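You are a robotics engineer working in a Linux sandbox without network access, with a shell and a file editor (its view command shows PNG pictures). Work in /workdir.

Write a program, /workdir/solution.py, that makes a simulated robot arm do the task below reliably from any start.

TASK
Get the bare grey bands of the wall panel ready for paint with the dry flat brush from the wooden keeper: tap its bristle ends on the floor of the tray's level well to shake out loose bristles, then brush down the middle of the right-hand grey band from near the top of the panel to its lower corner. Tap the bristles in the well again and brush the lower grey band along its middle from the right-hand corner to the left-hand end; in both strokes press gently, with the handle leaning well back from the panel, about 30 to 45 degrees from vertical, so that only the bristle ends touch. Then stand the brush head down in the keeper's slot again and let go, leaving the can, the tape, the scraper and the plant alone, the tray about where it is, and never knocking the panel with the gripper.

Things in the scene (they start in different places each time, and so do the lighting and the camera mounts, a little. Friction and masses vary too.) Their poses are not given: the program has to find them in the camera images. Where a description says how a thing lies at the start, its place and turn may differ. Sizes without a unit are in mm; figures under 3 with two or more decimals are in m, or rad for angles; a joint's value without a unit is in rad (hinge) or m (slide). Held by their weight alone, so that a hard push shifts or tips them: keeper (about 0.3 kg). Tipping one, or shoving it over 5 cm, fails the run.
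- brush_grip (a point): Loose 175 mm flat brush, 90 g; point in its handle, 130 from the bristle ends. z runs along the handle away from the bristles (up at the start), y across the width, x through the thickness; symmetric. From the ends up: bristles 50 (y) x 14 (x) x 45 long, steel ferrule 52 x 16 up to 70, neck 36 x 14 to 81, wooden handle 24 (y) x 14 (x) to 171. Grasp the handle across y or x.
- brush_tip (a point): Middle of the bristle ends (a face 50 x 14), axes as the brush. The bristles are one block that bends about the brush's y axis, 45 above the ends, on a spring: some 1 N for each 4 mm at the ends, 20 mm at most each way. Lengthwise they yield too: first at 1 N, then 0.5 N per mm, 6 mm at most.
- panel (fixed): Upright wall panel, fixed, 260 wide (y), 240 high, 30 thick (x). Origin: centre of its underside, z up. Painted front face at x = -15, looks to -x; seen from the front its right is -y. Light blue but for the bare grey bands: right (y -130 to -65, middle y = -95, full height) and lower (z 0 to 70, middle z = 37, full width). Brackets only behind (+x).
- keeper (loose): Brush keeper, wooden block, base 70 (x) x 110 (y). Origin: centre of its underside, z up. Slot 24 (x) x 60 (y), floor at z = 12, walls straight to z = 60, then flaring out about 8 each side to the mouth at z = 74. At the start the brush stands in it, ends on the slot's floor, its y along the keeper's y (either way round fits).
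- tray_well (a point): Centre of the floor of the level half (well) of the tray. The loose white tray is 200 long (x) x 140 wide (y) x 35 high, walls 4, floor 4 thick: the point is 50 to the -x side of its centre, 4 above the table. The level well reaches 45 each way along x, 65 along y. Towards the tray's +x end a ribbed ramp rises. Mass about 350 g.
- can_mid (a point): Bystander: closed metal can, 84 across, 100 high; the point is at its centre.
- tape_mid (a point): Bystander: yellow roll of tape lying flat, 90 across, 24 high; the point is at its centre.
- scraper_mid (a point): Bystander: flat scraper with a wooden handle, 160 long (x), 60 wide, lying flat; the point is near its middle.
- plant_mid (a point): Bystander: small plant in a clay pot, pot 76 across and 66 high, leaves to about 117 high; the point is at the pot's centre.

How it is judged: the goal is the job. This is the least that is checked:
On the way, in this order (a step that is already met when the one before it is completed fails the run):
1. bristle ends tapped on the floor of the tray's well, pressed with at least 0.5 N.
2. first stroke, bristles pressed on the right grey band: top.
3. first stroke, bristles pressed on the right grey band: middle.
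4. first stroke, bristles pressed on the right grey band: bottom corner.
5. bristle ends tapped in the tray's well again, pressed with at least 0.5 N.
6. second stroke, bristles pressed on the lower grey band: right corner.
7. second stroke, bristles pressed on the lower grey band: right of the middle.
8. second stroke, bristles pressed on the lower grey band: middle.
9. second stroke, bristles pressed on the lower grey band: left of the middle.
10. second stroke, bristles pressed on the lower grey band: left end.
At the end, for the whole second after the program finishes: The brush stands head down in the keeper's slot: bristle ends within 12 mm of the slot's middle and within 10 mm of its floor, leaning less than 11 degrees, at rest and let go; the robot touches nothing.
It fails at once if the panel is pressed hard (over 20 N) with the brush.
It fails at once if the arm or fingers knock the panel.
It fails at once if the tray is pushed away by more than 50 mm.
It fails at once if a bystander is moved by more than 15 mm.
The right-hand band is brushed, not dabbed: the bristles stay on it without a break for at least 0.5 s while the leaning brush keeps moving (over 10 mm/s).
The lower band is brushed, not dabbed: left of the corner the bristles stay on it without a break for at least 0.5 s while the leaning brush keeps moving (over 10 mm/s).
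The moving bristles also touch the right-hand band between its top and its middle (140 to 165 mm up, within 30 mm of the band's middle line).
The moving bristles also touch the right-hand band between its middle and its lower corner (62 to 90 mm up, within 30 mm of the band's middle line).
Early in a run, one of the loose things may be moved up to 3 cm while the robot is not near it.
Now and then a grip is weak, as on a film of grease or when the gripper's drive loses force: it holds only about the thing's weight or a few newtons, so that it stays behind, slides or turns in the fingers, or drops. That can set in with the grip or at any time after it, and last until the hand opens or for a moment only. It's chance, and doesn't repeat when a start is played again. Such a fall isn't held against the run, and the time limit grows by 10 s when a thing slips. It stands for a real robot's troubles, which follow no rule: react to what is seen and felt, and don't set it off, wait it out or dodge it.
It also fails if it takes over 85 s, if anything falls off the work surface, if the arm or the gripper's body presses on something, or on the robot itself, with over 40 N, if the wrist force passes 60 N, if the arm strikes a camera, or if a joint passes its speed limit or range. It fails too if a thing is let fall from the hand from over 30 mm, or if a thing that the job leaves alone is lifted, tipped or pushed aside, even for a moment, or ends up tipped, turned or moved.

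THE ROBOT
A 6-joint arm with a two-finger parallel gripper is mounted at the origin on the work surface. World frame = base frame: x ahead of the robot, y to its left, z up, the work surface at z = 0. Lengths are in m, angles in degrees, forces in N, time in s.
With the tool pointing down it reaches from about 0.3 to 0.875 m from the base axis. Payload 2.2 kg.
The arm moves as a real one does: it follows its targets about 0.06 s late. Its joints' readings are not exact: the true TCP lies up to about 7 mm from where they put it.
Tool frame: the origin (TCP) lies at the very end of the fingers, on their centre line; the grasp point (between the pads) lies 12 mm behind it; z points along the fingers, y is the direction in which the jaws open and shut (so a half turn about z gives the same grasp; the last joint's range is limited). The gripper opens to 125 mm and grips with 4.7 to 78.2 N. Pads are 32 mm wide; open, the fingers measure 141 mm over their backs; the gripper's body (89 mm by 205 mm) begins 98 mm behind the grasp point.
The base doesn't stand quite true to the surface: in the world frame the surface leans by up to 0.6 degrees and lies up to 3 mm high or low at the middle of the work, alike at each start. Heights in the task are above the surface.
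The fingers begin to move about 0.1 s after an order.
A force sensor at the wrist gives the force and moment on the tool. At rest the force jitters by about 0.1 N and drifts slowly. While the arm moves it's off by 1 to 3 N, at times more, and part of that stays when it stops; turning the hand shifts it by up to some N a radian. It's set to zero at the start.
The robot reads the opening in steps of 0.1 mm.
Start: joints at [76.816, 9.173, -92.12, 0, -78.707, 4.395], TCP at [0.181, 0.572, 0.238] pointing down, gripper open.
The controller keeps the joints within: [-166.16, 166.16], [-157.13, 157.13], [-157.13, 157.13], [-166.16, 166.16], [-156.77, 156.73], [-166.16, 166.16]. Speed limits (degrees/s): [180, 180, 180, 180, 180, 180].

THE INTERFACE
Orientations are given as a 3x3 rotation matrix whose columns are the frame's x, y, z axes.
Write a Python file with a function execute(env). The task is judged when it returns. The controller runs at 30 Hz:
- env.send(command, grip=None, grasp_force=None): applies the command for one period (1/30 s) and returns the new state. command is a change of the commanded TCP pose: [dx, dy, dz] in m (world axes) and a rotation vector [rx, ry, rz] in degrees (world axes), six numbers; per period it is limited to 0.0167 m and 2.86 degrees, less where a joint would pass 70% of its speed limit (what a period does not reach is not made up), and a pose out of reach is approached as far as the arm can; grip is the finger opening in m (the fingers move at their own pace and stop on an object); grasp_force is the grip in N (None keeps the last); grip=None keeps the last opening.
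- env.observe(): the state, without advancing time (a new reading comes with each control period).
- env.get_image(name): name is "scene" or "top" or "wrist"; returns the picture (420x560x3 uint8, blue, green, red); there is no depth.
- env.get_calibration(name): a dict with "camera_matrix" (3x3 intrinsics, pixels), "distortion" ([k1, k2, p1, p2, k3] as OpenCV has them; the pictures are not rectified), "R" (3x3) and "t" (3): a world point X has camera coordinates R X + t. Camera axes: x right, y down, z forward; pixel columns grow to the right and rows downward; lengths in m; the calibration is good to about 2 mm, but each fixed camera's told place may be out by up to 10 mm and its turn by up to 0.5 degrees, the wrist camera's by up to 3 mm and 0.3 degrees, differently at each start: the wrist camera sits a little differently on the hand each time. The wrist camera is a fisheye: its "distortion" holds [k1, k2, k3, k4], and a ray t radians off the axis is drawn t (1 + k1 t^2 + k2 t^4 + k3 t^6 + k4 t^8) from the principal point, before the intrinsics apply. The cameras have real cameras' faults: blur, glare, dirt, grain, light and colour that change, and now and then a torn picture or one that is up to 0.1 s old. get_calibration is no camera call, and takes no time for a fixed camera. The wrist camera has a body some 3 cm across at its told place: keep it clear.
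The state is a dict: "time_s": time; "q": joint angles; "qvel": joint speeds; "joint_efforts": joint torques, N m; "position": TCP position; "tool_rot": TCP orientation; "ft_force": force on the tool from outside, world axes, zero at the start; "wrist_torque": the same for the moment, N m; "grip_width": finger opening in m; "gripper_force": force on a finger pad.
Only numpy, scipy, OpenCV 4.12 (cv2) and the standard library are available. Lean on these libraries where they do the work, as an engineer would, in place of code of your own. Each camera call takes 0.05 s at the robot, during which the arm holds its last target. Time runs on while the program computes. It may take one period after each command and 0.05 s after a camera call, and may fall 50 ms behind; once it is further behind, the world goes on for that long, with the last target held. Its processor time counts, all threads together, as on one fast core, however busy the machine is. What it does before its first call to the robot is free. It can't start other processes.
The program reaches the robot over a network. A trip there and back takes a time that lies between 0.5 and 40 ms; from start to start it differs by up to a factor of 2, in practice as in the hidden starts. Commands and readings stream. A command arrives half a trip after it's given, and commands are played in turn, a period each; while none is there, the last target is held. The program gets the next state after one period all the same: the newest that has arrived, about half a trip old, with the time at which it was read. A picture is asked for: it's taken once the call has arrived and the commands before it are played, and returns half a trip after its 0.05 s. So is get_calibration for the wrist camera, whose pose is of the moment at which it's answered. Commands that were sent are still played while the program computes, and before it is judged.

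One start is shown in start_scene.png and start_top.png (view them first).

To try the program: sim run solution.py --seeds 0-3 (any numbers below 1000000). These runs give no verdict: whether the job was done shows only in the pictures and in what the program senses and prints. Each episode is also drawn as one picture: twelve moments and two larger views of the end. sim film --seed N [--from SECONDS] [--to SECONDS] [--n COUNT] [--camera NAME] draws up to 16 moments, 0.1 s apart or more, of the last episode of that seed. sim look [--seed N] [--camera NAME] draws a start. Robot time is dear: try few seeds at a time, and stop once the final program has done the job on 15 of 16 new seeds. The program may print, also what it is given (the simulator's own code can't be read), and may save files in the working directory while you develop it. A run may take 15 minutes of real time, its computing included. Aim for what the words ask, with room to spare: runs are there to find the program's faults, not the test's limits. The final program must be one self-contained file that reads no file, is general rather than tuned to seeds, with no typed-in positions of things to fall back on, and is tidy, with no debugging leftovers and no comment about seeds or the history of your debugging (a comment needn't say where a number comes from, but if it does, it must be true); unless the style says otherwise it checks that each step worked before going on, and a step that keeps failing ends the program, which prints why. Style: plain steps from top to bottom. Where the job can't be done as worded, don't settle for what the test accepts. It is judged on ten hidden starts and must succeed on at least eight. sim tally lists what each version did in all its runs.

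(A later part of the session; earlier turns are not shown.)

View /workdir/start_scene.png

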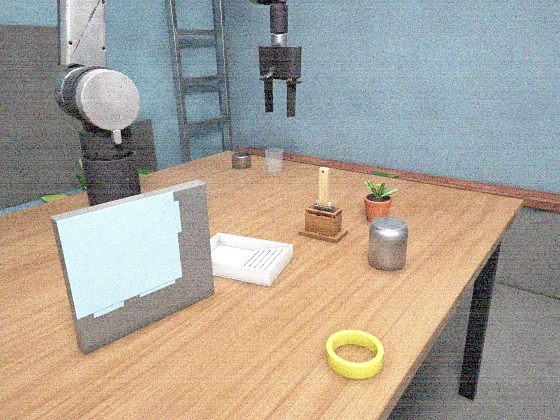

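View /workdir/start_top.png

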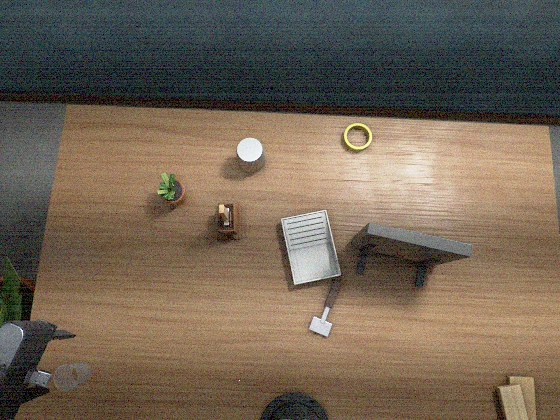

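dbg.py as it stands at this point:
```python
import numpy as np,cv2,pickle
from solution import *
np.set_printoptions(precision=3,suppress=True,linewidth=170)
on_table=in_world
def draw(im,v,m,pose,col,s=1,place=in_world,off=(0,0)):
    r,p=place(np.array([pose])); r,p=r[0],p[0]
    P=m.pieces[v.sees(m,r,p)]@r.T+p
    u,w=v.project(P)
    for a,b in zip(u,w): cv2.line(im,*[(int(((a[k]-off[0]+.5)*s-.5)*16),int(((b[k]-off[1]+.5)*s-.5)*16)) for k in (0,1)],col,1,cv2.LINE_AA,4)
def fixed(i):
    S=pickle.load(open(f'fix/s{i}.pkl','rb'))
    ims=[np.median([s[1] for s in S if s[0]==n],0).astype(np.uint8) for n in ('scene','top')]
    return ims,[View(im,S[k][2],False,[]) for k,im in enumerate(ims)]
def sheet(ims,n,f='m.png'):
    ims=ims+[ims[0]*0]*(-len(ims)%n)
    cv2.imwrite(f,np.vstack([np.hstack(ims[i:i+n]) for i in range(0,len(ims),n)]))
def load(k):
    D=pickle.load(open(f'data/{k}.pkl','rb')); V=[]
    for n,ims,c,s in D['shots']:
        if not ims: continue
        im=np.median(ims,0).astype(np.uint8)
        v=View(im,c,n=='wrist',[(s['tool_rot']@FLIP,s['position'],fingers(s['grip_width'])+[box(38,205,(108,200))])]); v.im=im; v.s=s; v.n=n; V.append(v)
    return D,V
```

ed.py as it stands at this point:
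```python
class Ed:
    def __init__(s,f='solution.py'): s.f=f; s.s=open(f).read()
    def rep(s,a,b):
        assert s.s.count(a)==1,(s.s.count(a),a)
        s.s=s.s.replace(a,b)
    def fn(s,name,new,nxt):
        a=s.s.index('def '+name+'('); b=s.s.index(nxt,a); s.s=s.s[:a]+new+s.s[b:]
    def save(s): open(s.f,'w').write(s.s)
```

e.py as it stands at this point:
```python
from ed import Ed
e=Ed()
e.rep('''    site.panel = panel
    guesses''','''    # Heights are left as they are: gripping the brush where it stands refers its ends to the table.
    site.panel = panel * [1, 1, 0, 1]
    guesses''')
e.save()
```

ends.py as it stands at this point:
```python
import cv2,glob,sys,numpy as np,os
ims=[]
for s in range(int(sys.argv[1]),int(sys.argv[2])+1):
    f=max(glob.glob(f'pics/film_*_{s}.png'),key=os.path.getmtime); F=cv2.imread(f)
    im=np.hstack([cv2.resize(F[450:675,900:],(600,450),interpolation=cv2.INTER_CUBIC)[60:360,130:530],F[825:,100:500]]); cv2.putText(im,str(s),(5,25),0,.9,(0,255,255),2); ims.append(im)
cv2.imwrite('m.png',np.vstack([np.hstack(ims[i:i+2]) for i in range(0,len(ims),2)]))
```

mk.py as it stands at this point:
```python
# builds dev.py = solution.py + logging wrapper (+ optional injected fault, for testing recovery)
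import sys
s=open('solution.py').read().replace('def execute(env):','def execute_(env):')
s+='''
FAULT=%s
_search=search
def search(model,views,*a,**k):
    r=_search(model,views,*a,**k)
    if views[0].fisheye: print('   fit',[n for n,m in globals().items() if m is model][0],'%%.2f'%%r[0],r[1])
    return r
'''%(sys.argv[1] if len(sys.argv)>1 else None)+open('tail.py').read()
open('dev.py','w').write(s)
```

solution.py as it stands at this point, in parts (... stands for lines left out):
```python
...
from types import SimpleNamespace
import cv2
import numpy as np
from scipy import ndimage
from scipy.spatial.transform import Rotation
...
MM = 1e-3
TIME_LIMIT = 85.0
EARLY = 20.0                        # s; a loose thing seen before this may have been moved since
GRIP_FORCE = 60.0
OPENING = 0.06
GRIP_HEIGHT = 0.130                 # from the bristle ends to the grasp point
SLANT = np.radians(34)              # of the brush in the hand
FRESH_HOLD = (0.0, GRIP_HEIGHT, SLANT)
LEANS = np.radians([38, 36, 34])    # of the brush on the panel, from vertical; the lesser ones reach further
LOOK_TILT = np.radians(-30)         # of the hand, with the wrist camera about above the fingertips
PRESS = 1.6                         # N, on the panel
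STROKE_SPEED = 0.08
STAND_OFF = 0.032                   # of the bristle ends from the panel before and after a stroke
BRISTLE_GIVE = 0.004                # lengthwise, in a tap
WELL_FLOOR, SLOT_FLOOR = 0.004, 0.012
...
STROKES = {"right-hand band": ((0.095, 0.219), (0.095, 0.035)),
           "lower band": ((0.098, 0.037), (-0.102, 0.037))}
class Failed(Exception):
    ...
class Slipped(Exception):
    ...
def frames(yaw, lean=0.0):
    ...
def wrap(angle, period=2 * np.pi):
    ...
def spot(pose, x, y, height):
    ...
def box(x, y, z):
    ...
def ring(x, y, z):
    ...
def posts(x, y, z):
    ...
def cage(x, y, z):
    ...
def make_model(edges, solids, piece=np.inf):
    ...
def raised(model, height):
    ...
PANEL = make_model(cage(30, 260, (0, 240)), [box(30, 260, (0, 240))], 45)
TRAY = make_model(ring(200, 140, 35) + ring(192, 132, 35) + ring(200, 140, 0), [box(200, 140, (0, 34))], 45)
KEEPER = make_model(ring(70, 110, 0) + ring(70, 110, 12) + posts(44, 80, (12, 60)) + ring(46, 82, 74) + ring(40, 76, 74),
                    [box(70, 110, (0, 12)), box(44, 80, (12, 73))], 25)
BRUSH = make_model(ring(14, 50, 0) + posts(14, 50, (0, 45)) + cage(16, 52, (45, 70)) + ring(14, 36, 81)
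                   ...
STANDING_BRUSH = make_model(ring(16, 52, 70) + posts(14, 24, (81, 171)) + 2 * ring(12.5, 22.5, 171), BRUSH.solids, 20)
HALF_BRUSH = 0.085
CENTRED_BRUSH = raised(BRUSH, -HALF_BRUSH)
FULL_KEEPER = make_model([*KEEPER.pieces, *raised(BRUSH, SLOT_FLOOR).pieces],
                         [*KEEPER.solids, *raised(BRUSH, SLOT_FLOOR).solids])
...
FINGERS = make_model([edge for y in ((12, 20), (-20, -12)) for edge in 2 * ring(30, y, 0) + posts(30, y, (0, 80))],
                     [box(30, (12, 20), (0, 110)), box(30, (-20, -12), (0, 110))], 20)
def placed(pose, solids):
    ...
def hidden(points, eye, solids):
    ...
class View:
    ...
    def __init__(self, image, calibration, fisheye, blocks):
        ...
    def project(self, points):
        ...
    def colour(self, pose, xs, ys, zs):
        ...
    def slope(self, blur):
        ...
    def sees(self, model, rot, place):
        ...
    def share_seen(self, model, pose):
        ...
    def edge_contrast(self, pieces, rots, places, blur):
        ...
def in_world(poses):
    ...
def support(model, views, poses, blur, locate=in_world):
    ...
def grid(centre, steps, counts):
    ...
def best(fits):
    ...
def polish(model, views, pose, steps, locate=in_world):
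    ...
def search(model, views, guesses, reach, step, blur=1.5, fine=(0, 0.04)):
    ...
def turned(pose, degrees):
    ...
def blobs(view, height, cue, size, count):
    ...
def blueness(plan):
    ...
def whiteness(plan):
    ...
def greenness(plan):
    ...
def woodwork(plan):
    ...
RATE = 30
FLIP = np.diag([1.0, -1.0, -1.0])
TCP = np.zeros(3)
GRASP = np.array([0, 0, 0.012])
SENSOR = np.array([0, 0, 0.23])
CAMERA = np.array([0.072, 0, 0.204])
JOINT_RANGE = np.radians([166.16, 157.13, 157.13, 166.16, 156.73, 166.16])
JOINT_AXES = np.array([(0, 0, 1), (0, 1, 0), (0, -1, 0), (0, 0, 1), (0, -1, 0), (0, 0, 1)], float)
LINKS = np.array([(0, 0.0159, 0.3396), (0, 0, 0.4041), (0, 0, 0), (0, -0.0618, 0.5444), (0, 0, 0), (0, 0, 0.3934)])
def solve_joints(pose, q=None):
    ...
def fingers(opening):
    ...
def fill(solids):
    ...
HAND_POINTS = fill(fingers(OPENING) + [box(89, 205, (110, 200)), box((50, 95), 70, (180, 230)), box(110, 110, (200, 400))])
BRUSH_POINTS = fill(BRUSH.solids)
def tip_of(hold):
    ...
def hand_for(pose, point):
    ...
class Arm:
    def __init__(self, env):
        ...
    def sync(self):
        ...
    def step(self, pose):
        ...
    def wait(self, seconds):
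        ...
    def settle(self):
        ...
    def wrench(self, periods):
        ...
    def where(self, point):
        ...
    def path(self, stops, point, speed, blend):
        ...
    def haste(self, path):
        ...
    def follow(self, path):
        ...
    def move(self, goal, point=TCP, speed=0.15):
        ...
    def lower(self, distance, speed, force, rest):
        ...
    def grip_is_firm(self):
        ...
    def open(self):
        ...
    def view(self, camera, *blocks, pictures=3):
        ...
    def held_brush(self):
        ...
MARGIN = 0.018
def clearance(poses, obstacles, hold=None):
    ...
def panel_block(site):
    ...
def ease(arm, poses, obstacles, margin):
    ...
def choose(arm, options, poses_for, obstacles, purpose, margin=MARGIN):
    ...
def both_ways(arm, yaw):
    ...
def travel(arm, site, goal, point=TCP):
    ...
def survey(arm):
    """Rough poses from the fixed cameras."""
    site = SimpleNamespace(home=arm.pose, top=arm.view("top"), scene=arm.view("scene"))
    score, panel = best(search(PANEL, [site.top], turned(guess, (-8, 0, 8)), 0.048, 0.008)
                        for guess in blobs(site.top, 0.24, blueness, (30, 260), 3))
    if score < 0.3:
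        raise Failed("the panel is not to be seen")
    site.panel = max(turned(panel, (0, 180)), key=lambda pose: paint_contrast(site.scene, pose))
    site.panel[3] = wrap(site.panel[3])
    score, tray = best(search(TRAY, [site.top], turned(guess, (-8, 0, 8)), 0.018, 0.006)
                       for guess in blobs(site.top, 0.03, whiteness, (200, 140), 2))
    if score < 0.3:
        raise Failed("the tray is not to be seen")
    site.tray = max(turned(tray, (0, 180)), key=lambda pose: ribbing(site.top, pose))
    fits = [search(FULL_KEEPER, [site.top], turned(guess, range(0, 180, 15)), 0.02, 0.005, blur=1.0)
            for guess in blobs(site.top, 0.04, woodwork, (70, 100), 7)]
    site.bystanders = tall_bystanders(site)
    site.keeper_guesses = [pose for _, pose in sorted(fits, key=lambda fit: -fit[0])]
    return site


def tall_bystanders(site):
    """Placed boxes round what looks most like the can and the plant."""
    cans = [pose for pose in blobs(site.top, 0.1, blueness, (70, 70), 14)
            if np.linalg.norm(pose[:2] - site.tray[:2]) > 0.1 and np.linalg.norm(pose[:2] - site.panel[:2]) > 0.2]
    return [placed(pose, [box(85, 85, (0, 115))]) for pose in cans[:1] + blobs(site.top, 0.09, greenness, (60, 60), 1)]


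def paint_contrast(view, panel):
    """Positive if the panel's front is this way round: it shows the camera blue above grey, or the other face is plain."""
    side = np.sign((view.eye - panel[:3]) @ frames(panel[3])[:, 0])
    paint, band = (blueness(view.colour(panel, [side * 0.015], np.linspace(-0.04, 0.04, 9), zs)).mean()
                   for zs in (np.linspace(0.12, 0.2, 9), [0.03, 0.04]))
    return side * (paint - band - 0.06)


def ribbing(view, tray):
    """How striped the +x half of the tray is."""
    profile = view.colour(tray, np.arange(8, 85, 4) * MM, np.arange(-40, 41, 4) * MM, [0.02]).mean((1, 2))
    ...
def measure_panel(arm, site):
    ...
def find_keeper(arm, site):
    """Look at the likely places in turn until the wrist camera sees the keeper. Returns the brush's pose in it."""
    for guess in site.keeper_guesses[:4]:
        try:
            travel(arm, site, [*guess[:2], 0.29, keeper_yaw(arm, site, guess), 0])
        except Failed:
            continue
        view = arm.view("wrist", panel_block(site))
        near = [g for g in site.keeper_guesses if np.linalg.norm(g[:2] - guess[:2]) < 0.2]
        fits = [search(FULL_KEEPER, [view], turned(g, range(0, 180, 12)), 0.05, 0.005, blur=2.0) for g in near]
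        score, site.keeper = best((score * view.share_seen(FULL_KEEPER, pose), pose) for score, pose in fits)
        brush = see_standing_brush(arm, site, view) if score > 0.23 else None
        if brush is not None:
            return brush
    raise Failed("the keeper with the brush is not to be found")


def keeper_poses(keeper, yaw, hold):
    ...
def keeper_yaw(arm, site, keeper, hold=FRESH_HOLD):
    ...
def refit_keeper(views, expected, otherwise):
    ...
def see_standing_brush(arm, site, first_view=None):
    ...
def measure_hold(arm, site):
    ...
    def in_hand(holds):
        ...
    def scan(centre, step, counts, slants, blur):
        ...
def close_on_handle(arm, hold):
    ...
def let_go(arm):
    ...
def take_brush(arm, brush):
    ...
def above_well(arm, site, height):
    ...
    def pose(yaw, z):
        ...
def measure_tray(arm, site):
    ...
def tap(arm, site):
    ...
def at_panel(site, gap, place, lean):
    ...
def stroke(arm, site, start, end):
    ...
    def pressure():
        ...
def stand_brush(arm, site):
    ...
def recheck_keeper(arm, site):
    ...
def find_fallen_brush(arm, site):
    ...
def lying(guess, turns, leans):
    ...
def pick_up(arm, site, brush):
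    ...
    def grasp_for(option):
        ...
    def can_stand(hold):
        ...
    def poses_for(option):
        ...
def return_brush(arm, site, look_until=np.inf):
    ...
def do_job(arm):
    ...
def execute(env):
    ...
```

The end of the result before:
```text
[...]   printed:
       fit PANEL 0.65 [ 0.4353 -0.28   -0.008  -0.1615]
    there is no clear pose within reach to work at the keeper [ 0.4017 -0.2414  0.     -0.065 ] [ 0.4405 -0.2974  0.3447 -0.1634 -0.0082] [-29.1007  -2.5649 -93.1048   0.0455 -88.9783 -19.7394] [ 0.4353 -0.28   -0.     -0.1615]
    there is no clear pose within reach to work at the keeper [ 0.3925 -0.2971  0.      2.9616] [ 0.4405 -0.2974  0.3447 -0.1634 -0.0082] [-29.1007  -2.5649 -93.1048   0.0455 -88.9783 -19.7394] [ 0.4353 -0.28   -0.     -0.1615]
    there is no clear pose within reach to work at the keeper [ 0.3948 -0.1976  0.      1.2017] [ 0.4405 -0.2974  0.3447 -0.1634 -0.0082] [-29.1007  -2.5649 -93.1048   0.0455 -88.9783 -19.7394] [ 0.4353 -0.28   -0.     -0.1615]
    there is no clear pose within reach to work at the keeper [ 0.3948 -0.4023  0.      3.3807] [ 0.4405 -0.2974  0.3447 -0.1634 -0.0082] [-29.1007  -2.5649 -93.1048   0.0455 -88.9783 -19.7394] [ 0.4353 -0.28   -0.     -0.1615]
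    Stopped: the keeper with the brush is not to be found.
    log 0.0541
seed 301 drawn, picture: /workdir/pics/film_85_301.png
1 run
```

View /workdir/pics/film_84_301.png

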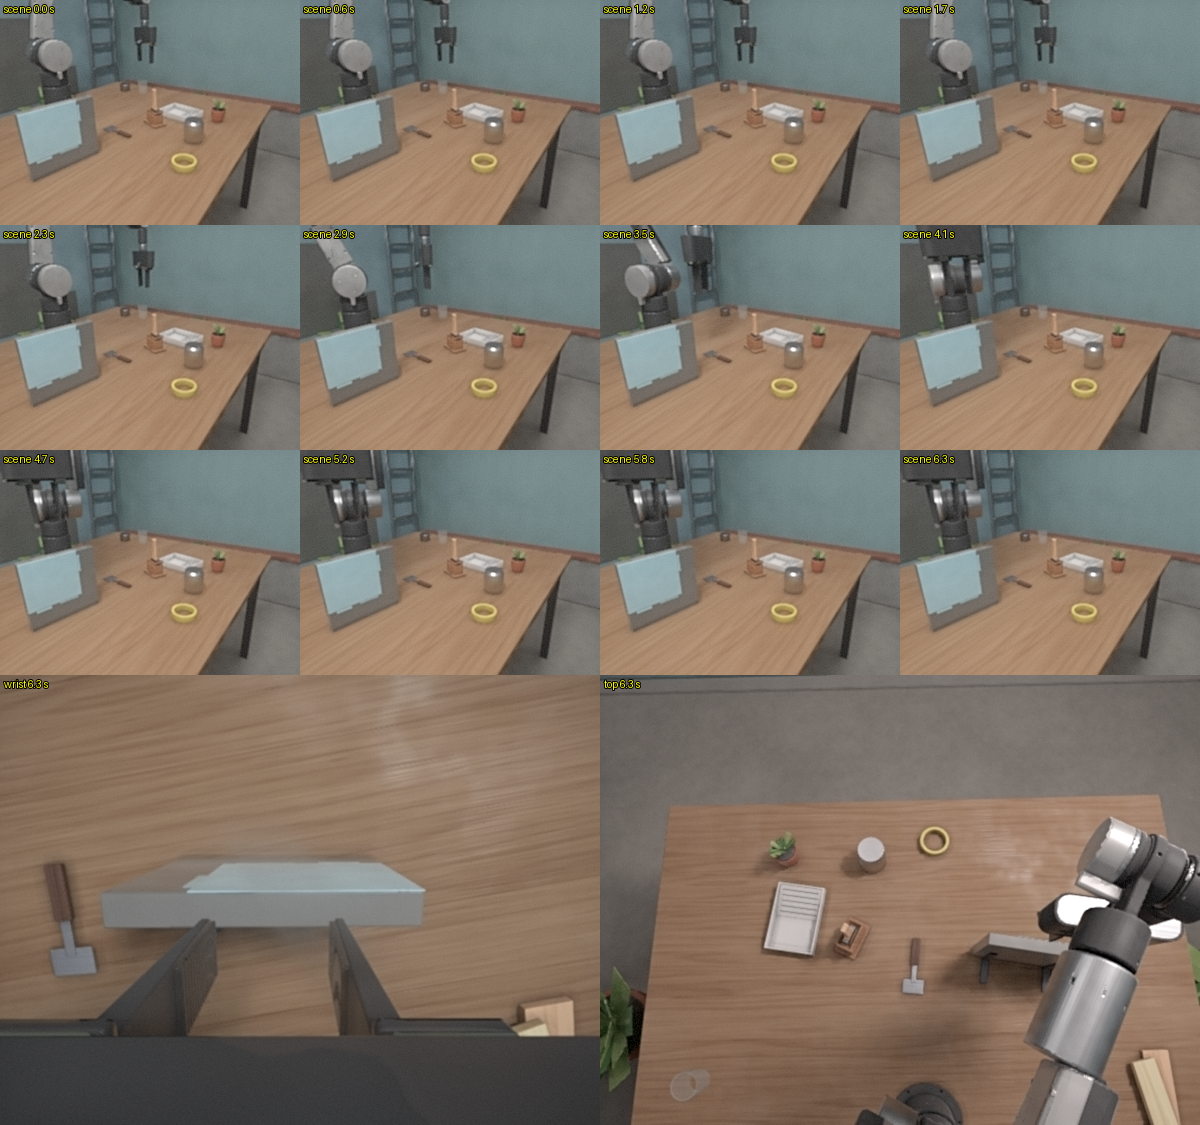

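```bash
cd /workdir && ls data | wc -l; ls fix | wc -l; cat > t22.py <<'EOF'
from dbg import *
import glob,os,solution as S
class A:
    pose=np.zeros(5)
    def view(s,n): return s.v[n]
for f in sorted(glob.glob('data/*.pkl')):
    k=os.path.basename(f)[:-4]
    try: D,V=load(k)
    except Exception as e: continue
    a=A(); a.v={v.n:v for v in V[:2]}
    if set(a.v)!={'top','scene'}: continue
    site=survey(a)
    # truth: where the gripper first closed
    c=[s for s in D['log'] if s['gripper_force']>3 and s['grip_width']<.03]
    true=c[0]['position'][:2] if c else np.array([.47,.21])
    G=site.keeper_guesses
    print(k,' '.join('%s%.2f/%3.0f'%('*' if np.linalg.norm(g[:2]-true)<.05 else ' ',support(FULL_KEEPER,[site.top],g[None],.7)[0],1000*np.linalg.norm(np.maximum(np.abs((g[:3]-site.panel[:3])@frames(site.panel[3]))[:2]-[.015,.13],0))) for g in G))
EOF
python3 t22.py
```

```text
25
14
0.0104 *0.46/282  0.35/ 52  0.27/392  0.26/296  0.26/ 15  0.25/123  0.25/347
0.0210 *0.48/312 *0.36/306  0.34/579  0.28/  0  0.27/ 50  0.25/422  0.24/206
0.0302 *0.47/102 *0.34/111  0.30/ 46  0.28/ 51  0.26/  8  0.26/221  0.24/308
0.0328 *0.54/318 *0.37/307  0.25/460  0.25/284  0.22/233  0.18/883  0.14/203
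0.0362 *0.42/246  0.36/395  0.35/  0  0.33/486  0.29/266  0.26/252  0.25/ 42
0.0374 *0.37/446 *0.27/445  0.25/370  0.22/ 31  0.21/ 44  0.19/254  0.16/ 67
0.0423 *0.44/348  0.32/  0  0.31/  8  0.30/221  0.25/205  0.24/277  0.22/233
0.0481 *0.47/209  0.30/167  0.28/267  0.28/381  0.27/574  0.22/305  0.20/234
0.0541  0.42/ 38  0.37/ 34  0.36/  0 *0.29/352  0.29/ 74  0.26/158  0.23/338
0.0581 *0.44/ 69  0.34/571  0.29/ 39  0.27/389  0.26/204  0.24/423  0.20/ 76
0.0593 *0.52/454  0.34/  0  0.32/504  0.29/ 26  0.27/  0  0.26/176 *0.25/429
0.0643 *0.40/222  0.28/177  0.24/317 *0.24/185  0.18/ 90  0.16/ 82  0.16/470
0.0653 *0.50/497  0.33/  0  0.32/ 19  0.27/262  0.26/510  0.26/326  0.26/538
0.0717 *0.30/208  0.28/119  0.25/123  0.23/293  0.19/ 76  0.19/115  0.18/209
0.0766 *0.58/595 *0.42/566  0.37/  0  0.31/  6  0.31/421 *0.30/631  0.26/194
0.0813 *0.49/307 *0.41/318  0.31/ 56  0.29/ 36  0.27/  0  0.26/283  0.24/275
0.0840 *0.44/154  0.30/ 27  0.30/223  0.26/  0  0.22/493  0.19/183  0.18/253
0.0854 *0.43/151  0.33/554  0.28/282  0.26/234  0.24/331  0.21/369  0.20/144
0.0915 *0.44/279  0.29/ 56  0.25/ 34  0.24/308  0.20/362  0.17/407  0.15/268
0.0963 *0.59/203 *0.29/234  0.27/197  0.27/454  0.24/ 32  0.24/241  0.20/245
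0.1006 *0.56/251  0.40/ 11  0.31/ 17  0.29/  0  0.28/243  0.26/448  0.24/ 27
0.1092 *0.49/487  0.36/524  0.35/347  0.34/127  0.33/166  0.32/142 *0.30/521
0.1119 *0.44/187  0.28/390  0.27/145  0.25/287  0.24/524  0.24/899  0.10/255
0.1503 *0.53/202  0.30/  0  0.30/197  0.28/ 19  0.26/225  0.25/353  0.19/152
```

```bash
cd /workdir && cat > t23.py <<'EOF'
from dbg import *
class A:
    pose=np.zeros(5)
    def view(s,n): return s.v[n]
out=[]
for k in ('0.0541','0.0717'):
    D,V=load(k); a=A(); a.v={v.n:v for v in V[:2]}; site=survey(a); v=site.top
    im=cv2.resize(v.im[120:360,100:500],None,fx=3,fy=3,interpolation=cv2.INTER_CUBIC)
    for g in site.keeper_guesses: draw(im,v,FULL_KEEPER,g,(0,255,0),3,off=(100,120))
    B=blobs(v,.04,woodwork,(70,100),7); print(np.array(B))
    for b in B:
        u,w=v.project(np.r_[b[:2],.04][None]); cv2.circle(im,(int((u[0]-100)*3),int((w[0]-120)*3)),5,(0,0,255),-1)
    if k=='0.0541': print(search(FULL_KEEPER,[v],turned(np.array([.47,.21,0,0]),range(0,180,10)),.06,.004,blur=1.))
    out.append(im)
sheet(out,1)
EOF
python3 t23.py
```

View /workdir/m.png

```text
[[ 0.448  0.012  0.     1.571]
 [ 0.412 -0.258  0.     0.   ]
 [ 0.4   -0.426  0.     0.   ]
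 [ 0.376 -0.114  0.     0.524]
 [ 0.754  0.     0.     0.175]
 [ 0.472  0.162  0.     0.349]
 [ 0.37  -0.318  0.     1.571]]
(np.float64(0.38495508569804704), array([0.503, 0.189, 0.   , 1.127]))
[[ 0.748  0.006  0.     1.571]
 [ 0.412  0.018  0.     0.873]
 [ 0.568  0.102  0.     1.571]
 [ 0.664 -0.462  0.     0.   ]
 [ 0.814 -0.024  0.     1.222]
 [ 0.574 -0.048  0.     0.   ]
 [ 0.634 -0.54   0.     0.   ]]
```

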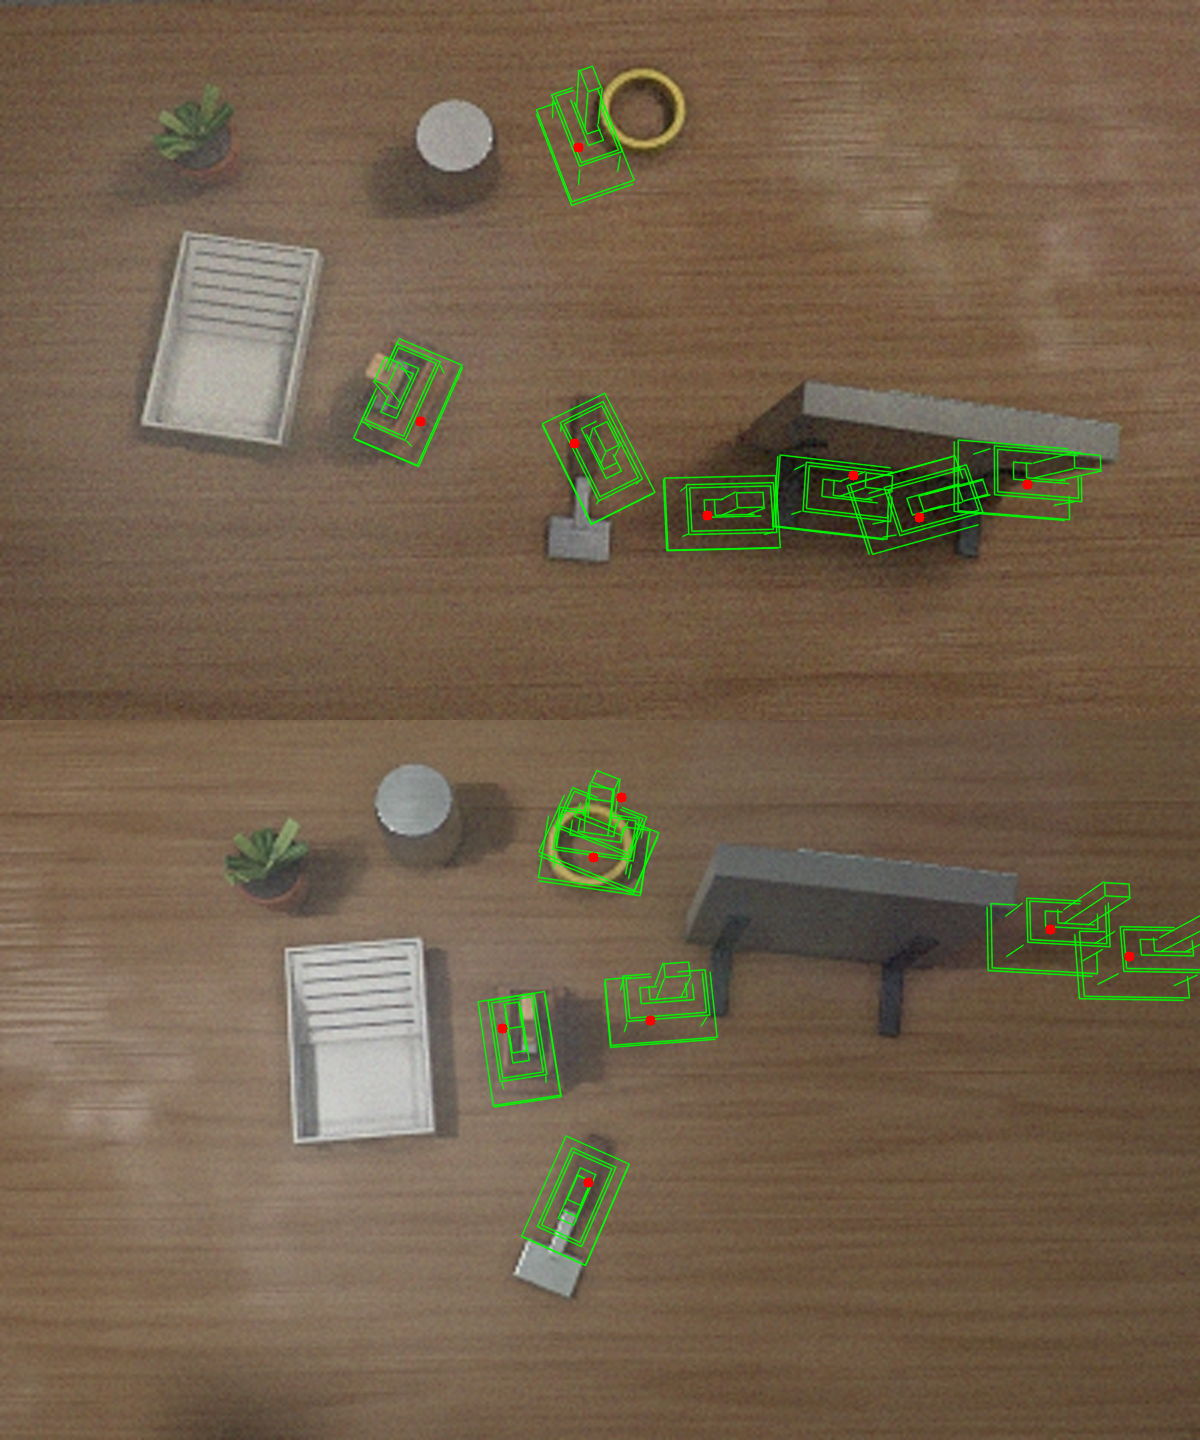

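```bash
cd /workdir && cat > e.py <<'EOF'
from ed import Ed
e=Ed()
e.rep('''    fits = [search(FULL_KEEPER, [site.top], turned(guess, range(0, 180, 15)), 0.02, 0.005, blur=1.0)
            for guess in blobs(site.top, 0.04, woodwork, (70, 100), 7)]
    site.bystanders = tall_bystanders(site)
    site.keeper_guesses = [pose for _, pose in sorted(fits, key=lambda fit: -fit[0])]
    return site
''','''    site.bystanders = tall_bystanders(site)
    site.keeper_guesses = likely_keepers(site)
    return site


def likely_keepers(site):
    """Where the keeper may be, likeliest first. The scene camera has a say wherever the panel leaves it a view."""
    def is_free(pose):
        """Neither the panel nor the tray is there."""
        return all((np.abs((pose[:3] - thing[:3]) @ frames(thing[3]))[:2] > half).any()
                   for thing, half in ((site.panel, (0.06, 0.16)), (site.tray, (0.11, 0.08))))

    site.scene.blocks.append(panel_block(site))
    fits = []
    for guess in [pose for pose in blobs(site.top, 0.04, woodwork, (70, 100), 14) if is_free(pose)][:8]:
        score, pose = search(FULL_KEEPER, [site.top], turned(guess, range(0, 180, 15)), 0.035, 0.005, blur=1.0)
        if site.scene.share_seen(FULL_KEEPER, pose) > 0.5:
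            score = (score + search(FULL_KEEPER, [site.scene], [pose], 0.032, 0.004, blur=1.0, fine=(0, 0.1))[0]) / 2
        if is_free(pose):
            fits.append((score, pose))
    site.scene.blocks.pop()
    return [pose for _, pose in sorted(fits, key=lambda fit: -fit[0])]
''')
e.rep("for guess in site.keeper_guesses[:4]:","for guess in site.keeper_guesses:")
e.save()
EOF
python3 e.py && cat > t22.py <<'EOF'
from dbg import *
import glob,os,time,solution as S
class A:
    pose=np.zeros(5)
    def view(s,n): return s.v[n]
src=open('solution.py').read().replace("    return [pose for _, pose in sorted(fits, key=lambda fit: -fit[0])]","    return sorted(fits, key=lambda fit: -fit[0])")
N={}; exec(src,N)
for f in sorted(glob.glob('data/*.pkl')):
    k=os.path.basename(f)[:-4]
    try: D,V=load(k)
    except Exception as e: continue
    a=A(); a.v={v.n:v for v in V[:2]}
    if set(a.v)!={'top','scene'}: continue
    t=time.process_time(); site=N['survey'](a); t=time.process_time()-t
    c=[s for s in D['log'] if s['gripper_force']>3 and s['grip_width']<.03]
    true=c[0]['position'][:2] if c else np.array([.503,.189])
    print(k,'%.1fs'%t,' '.join('%s%.2f'%('*' if np.linalg.norm(g[:2]-true)<.05 else ' ',s) for s,g in site.keeper_guesses))
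EOF
OMP_NUM_THREADS=1 OPENBLAS_NUM_THREADS=1 python3 t22.py
```

```text
0.0104 2.4s *0.45 *0.36 *0.34  0.30  0.26  0.23  0.23
0.0210 2.5s *0.55 *0.55  0.31  0.25  0.23  0.18  0.17
0.0302 1.8s *0.50 *0.50  0.34  0.32  0.25  0.24  0.24  0.23
0.0328 2.1s *0.57 *0.57  0.33  0.29  0.28  0.24  0.20  0.14
0.0362 2.0s *0.50 *0.48  0.37  0.27  0.26  0.25  0.21
0.0374 2.5s *0.48 *0.44 *0.43  0.23  0.22  0.21  0.16
0.0423 1.9s *0.49 *0.42  0.33  0.30  0.25  0.23  0.23  0.22
0.0481 2.2s *0.45  0.29  0.26  0.23  0.22  0.21  0.19  0.15
0.0541 1.9s *0.43 *0.36  0.30  0.23  0.22  0.22  0.20
0.0581 2.0s *0.44 *0.33  0.33  0.29  0.27  0.26  0.23  0.20
0.0593 2.1s *0.52 *0.44  0.31  0.28  0.26  0.23  0.23  0.12
0.0643 2.0s *0.43  0.28 *0.26  0.25  0.25  0.23  0.22  0.14
0.0653 1.9s *0.54 *0.46  0.31  0.28  0.28  0.23  0.22  0.20
0.0717 1.7s *0.32  0.26  0.25  0.23  0.22  0.22  0.21  0.19
0.0766 2.7s *0.55 *0.47 *0.40  0.29  0.27  0.26  0.25  0.22
0.0813 2.4s *0.49 *0.43  0.25  0.24  0.23  0.22  0.21  0.19
0.0840 1.9s *0.49  0.29  0.26  0.25  0.23  0.20  0.19  0.15
0.0854 1.7s *0.43  0.32  0.28 *0.26  0.26  0.23  0.22
0.0915 1.8s *0.41 *0.36  0.29  0.26  0.23  0.22  0.18  0.16
0.0963 1.5s *0.60 *0.45 *0.44  0.35  0.27  0.26  0.23
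0.1006 1.9s *0.51 *0.47  0.25  0.25  0.20  0.20  0.19
0.1092 1.9s *0.51 *0.37  0.34  0.33  0.31  0.29  0.27
0.1119 1.3s *0.52 *0.45  0.31  0.26  0.24  0.22  0.22  0.17
0.1503 1.7s *0.45  0.26  0.23  0.21  0.19  0.19  0.18
```

```bash
cd /workdir && cat > e.py <<'EOF'
from ed import Ed
e=Ed()
e.rep('''    return [pose for _, pose in sorted(fits, key=lambda fit: -fit[0])]
''','''    poses = [pose for _, pose in sorted(fits, key=lambda fit: -fit[0])]
    return [pose for i, pose in enumerate(poses) if all(np.linalg.norm(pose[:2] - p[:2]) > 0.03 for p in poses[:i])]
''')
e.save()
EOF
python3 e.py && sim run solution.py --seeds 301 | head -9 && sim run solution.py --seeds 400-407 | grep -v drawn; sim tally | tail -1; python3 ends.py 400 407
```

View /workdir/m.png

```text
seed 301: ran (47.35 s, 2.27 s of it while the program computed)
  peaks (forces smoothed over 0.04 s; joint_speed as a share of its limit): {'wrist_N': 4.34, 'joint_speed': 0.61}
  printed:
    Tapped in the well with 2.5 N.
    Brushed at a lean of 38 degrees with 1.5 to 1.9 N.
    Tapped in the well with 3.0 N.
    Brushed at a lean of 38 degrees with 1.5 to 1.9 N.
    Done: the brush stands 3 mm from the slot's middle and leans 1 degrees.
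seed 301 drawn, picture: /workdir/pics/film_86_301.png
seed 400: ran (15.85 s, 1.68 s of it while the program computed)
  peaks (forces smoothed over 0.04 s; joint_speed as a share of its limit): {'wrist_N': 3.39, 'joint_speed': 0.61}
  printed:
    Stopped: the wrist camera does not find the tray.
seed 401: ran (1.78 s, 0.15 s of it while the program computed)
  peaks (forces smoothed over 0.04 s; joint_speed as a share of its limit): {'wrist_N': 0.15, 'joint_speed': 0.0}
  printed:
    Stopped: the panel is not to be seen.
seed 402: ran (47.02 s, 2.27 s of it while the program computed)
  peaks (forces smoothed over 0.04 s; joint_speed as a share of its limit): {'wrist_N': 4.46, 'joint_speed': 0.62}
  printed:
    Tapped in the well with 2.8 N.
    Brushed at a lean of 38 degrees with 1.4 to 1.9 N.
    Tapped in the well with 2.4 N.
    Brushed at a lean of 38 degrees with 1.4 to 1.7 N.
    Done: the brush stands 4 mm from the slot's middle and leans 1 degrees.
seed 403: ran (46.3 s, 2.33 s of it while the program computed)
  peaks (forces smoothed over 0.04 s; joint_speed as a share of its limit): {'wrist_N': 4.73, 'joint_speed': 0.66}
  printed:
    Tapped in the well with 2.7 N.
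    Brushed at a lean of 38 degrees with 1.5 to 1.9 N.
    Tapped in the well with 2.7 N.
    Brushed at a lean of 38 degrees with 1.5 to 1.7 N.
    Done: the brush stands 1 mm from the slot's middle and leans 0 degrees.
seed 404: ran (46.91 s, 2.22 s of it while the program computed)
  peaks (forces smoothed over 0.04 s; joint_speed as a share of its limit): {'wrist_N': 4.48, 'joint_speed': 0.65}
  printed:
    Tapped in the well with 2.9 N.
    Brushed at a lean of 38 degrees with 1.5 to 1.8 N.
    Tapped in the well with 3.0 N.
    Brushed at a lean of 38 degrees with 1.4 to 1.9 N.
    Done: the brush stands 2 mm from the slot's middle and leans 1 degrees.
seed 405: ran (47.73 s, 2.12 s of it while the program computed)
  peaks (forces smoothed over 0.04 s; joint_speed as a share of its limit): {'wrist_N': 4.16, 'joint_speed': 0.61}
  printed:
    Tapped in the well with 2.7 N.
    Brushed at a lean of 38 degrees with 1.5 to 2.0 N.
    Tapped in the well with 2.8 N.
    Brushed at a lean of 38 degrees with 1.5 to 1.8 N.
    Done: the brush stands 2 mm from the slot's middle and leans 1 degrees.
seed 406: ran (47.35 s, 2.05 s of it while the program computed)
  peaks (forces smoothed over 0.04 s; joint_speed as a share of its limit): {'wrist_N': 4.92, 'joint_speed': 0.66}
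  printed:
    Tapped in the well with 2.7 N.
    Brushed at a lean of 38 degrees with 1.5 to 1.9 N.
    Tapped in the well with 2.7 N.
    Brushed at a lean of 38 degrees with 1.5 to 1.8 N.
    Done: the brush stands 1 mm from the slot's middle and leans 1 degrees.
seed 407: ran (47.73 s, 2.63 s of it while the program computed)
  peaks (forces smoothed over 0.04 s; joint_speed as a share of its limit): {'wrist_N': 4.38, 'joint_speed': 0.65}
  printed:
    Tapped in the well with 2.8 N.
    Brushed at a lean of 38 degrees with 1.5 to 1.9 N.
    Tapped in the well with 2.8 N.
    Brushed at a lean of 38 degrees with 1.5 to 1.7 N.
    Done: the brush stands 3 mm from the slot's middle and leans 1 degrees.
8 run
version 17, solution.py as it stands: 9 runs, on seeds 301,400-407; peak wrist force 5 N, highest fall 0 mm, largest shift of a thing to be left alone 0 mm
Traceback (most recent call last):
  File "/workdir/ends.py", line 4, in <module>
    f=max(glob.glob(f'pics/film_*_{s}.png'),key=os.path.getmtime); F=cv2.imread(f)
ValueError: max() iterable argument is empty
```

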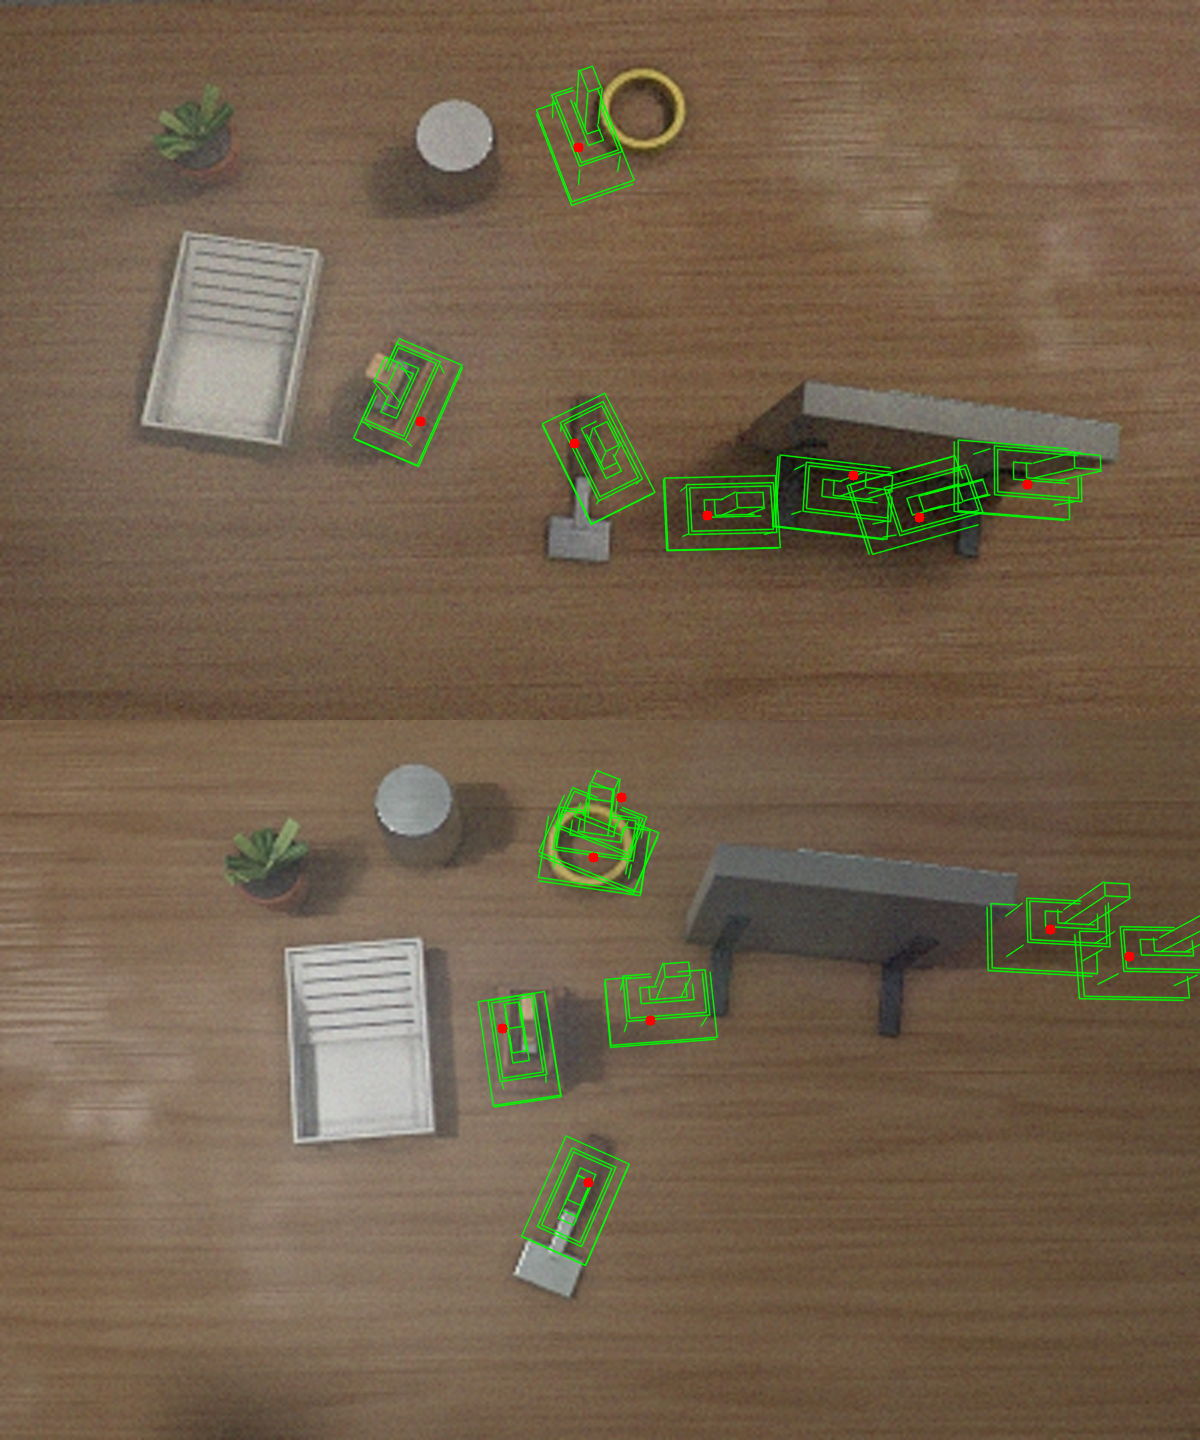

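```bash
cd /workdir && python3 mk.py && sim run dev.py --seeds 400-401; ls pics | tail -12
```

```text
seed 400: ran (16.09 s, 1.95 s of it while the program computed)
  peaks (forces smoothed over 0.04 s; joint_speed as a share of its limit): {'wrist_N': 3.52, 'joint_speed': 0.61}
  printed:
       fit PANEL 0.44 [ 0.4453 -0.267  -0.0085 -0.0912]
       fit FULL_KEEPER 0.38 [0.5791 0.121  0.     4.59  ]
       fit FULL_KEEPER 0.10 [0.7136 0.1235 0.     3.2169]
       fit FULL_KEEPER 0.15 [0.7311 0.0574 0.     5.9518]
       fit FULL_KEEPER 0.22 [0.4759 0.0584 0.     4.8118]
       fit FULL_KEEPER 0.37 [0.5796 0.1208 0.     1.4384]
       fit STANDING_BRUSH 0.48 [0.579  0.1198 0.012  1.4759 0.    ]
       fit KEEPER 0.35 [0.5769 0.1223 0.     1.4384]
       fit TRAY 0.29 [0.442  0.3368 0.     5.9914]
       fit TRAY 0.29 [0.442  0.3371 0.     5.9941]
       fit TRAY 0.29 [0.442  0.3371 0.     5.9964]
    Stopped: the wrist camera does not find the tray.
    log 0.0557
seed 401: ran (1.76 s, 0.12 s of it while the program computed)
  peaks (forces smoothed over 0.04 s; joint_speed as a share of its limit): {'wrist_N': 0.15, 'joint_speed': 0.0}
  printed:
    Stopped: the panel is not to be seen.
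    log 0.0274
seed 400 drawn, picture: /workdir/pics/film_96_400.png
2 run
part_16_205.png
part_17_205.png
part_18_205.png
part_1_10.png
part_2_10.png
part_3_2.png
part_4_104.png
part_5_215.png
part_6_205.png
part_7_201.png
part_8_203.png
part_9_201.png
```

```bash
cd /workdir && cat > t24.py <<'EOF'
from dbg import *
out=[]
D,V=load('0.0557'); v=V[-1]; im=v.im.copy(); draw(im,v,TRAY,np.array([0.442,0.3371,0,5.9964]),(0,255,0)); out+=[V[0].im,v.im,im]
D,V=load('0.0274'); v=V[0]; im=v.im.copy()
for g in blobs(v,.24,blueness,(30,260),5):
    s,p=search(PANEL,[v],turned(g,(-8,0,8)),.048,.008); print(g,s,p); draw(im,v,PANEL,p,(0,255,0))
out+=[v.im,im,V[1].im]
sheet(out,3)
EOF
python3 t24.py
```

View /workdir/m.png

```text
[0.85  0.204 0.    0.   ] 0.2331432017163189 [0.818 0.206 0.    0.005]
[0.85  0.132 0.    0.   ] 0.2421334872640263 [0.818 0.093 0.    0.   ]
[0.85 0.06 0.   0.  ] 0.2547922417394505 [0.849 0.023 0.    0.   ]
[0.508 0.24  0.    1.92 ] 0.2699081009233573 [0.557 0.281 0.    1.895]
[ 0.85  -0.012  0.     0.   ] 0.2547922417394505 [0.849 0.023 0.    0.   ]
```

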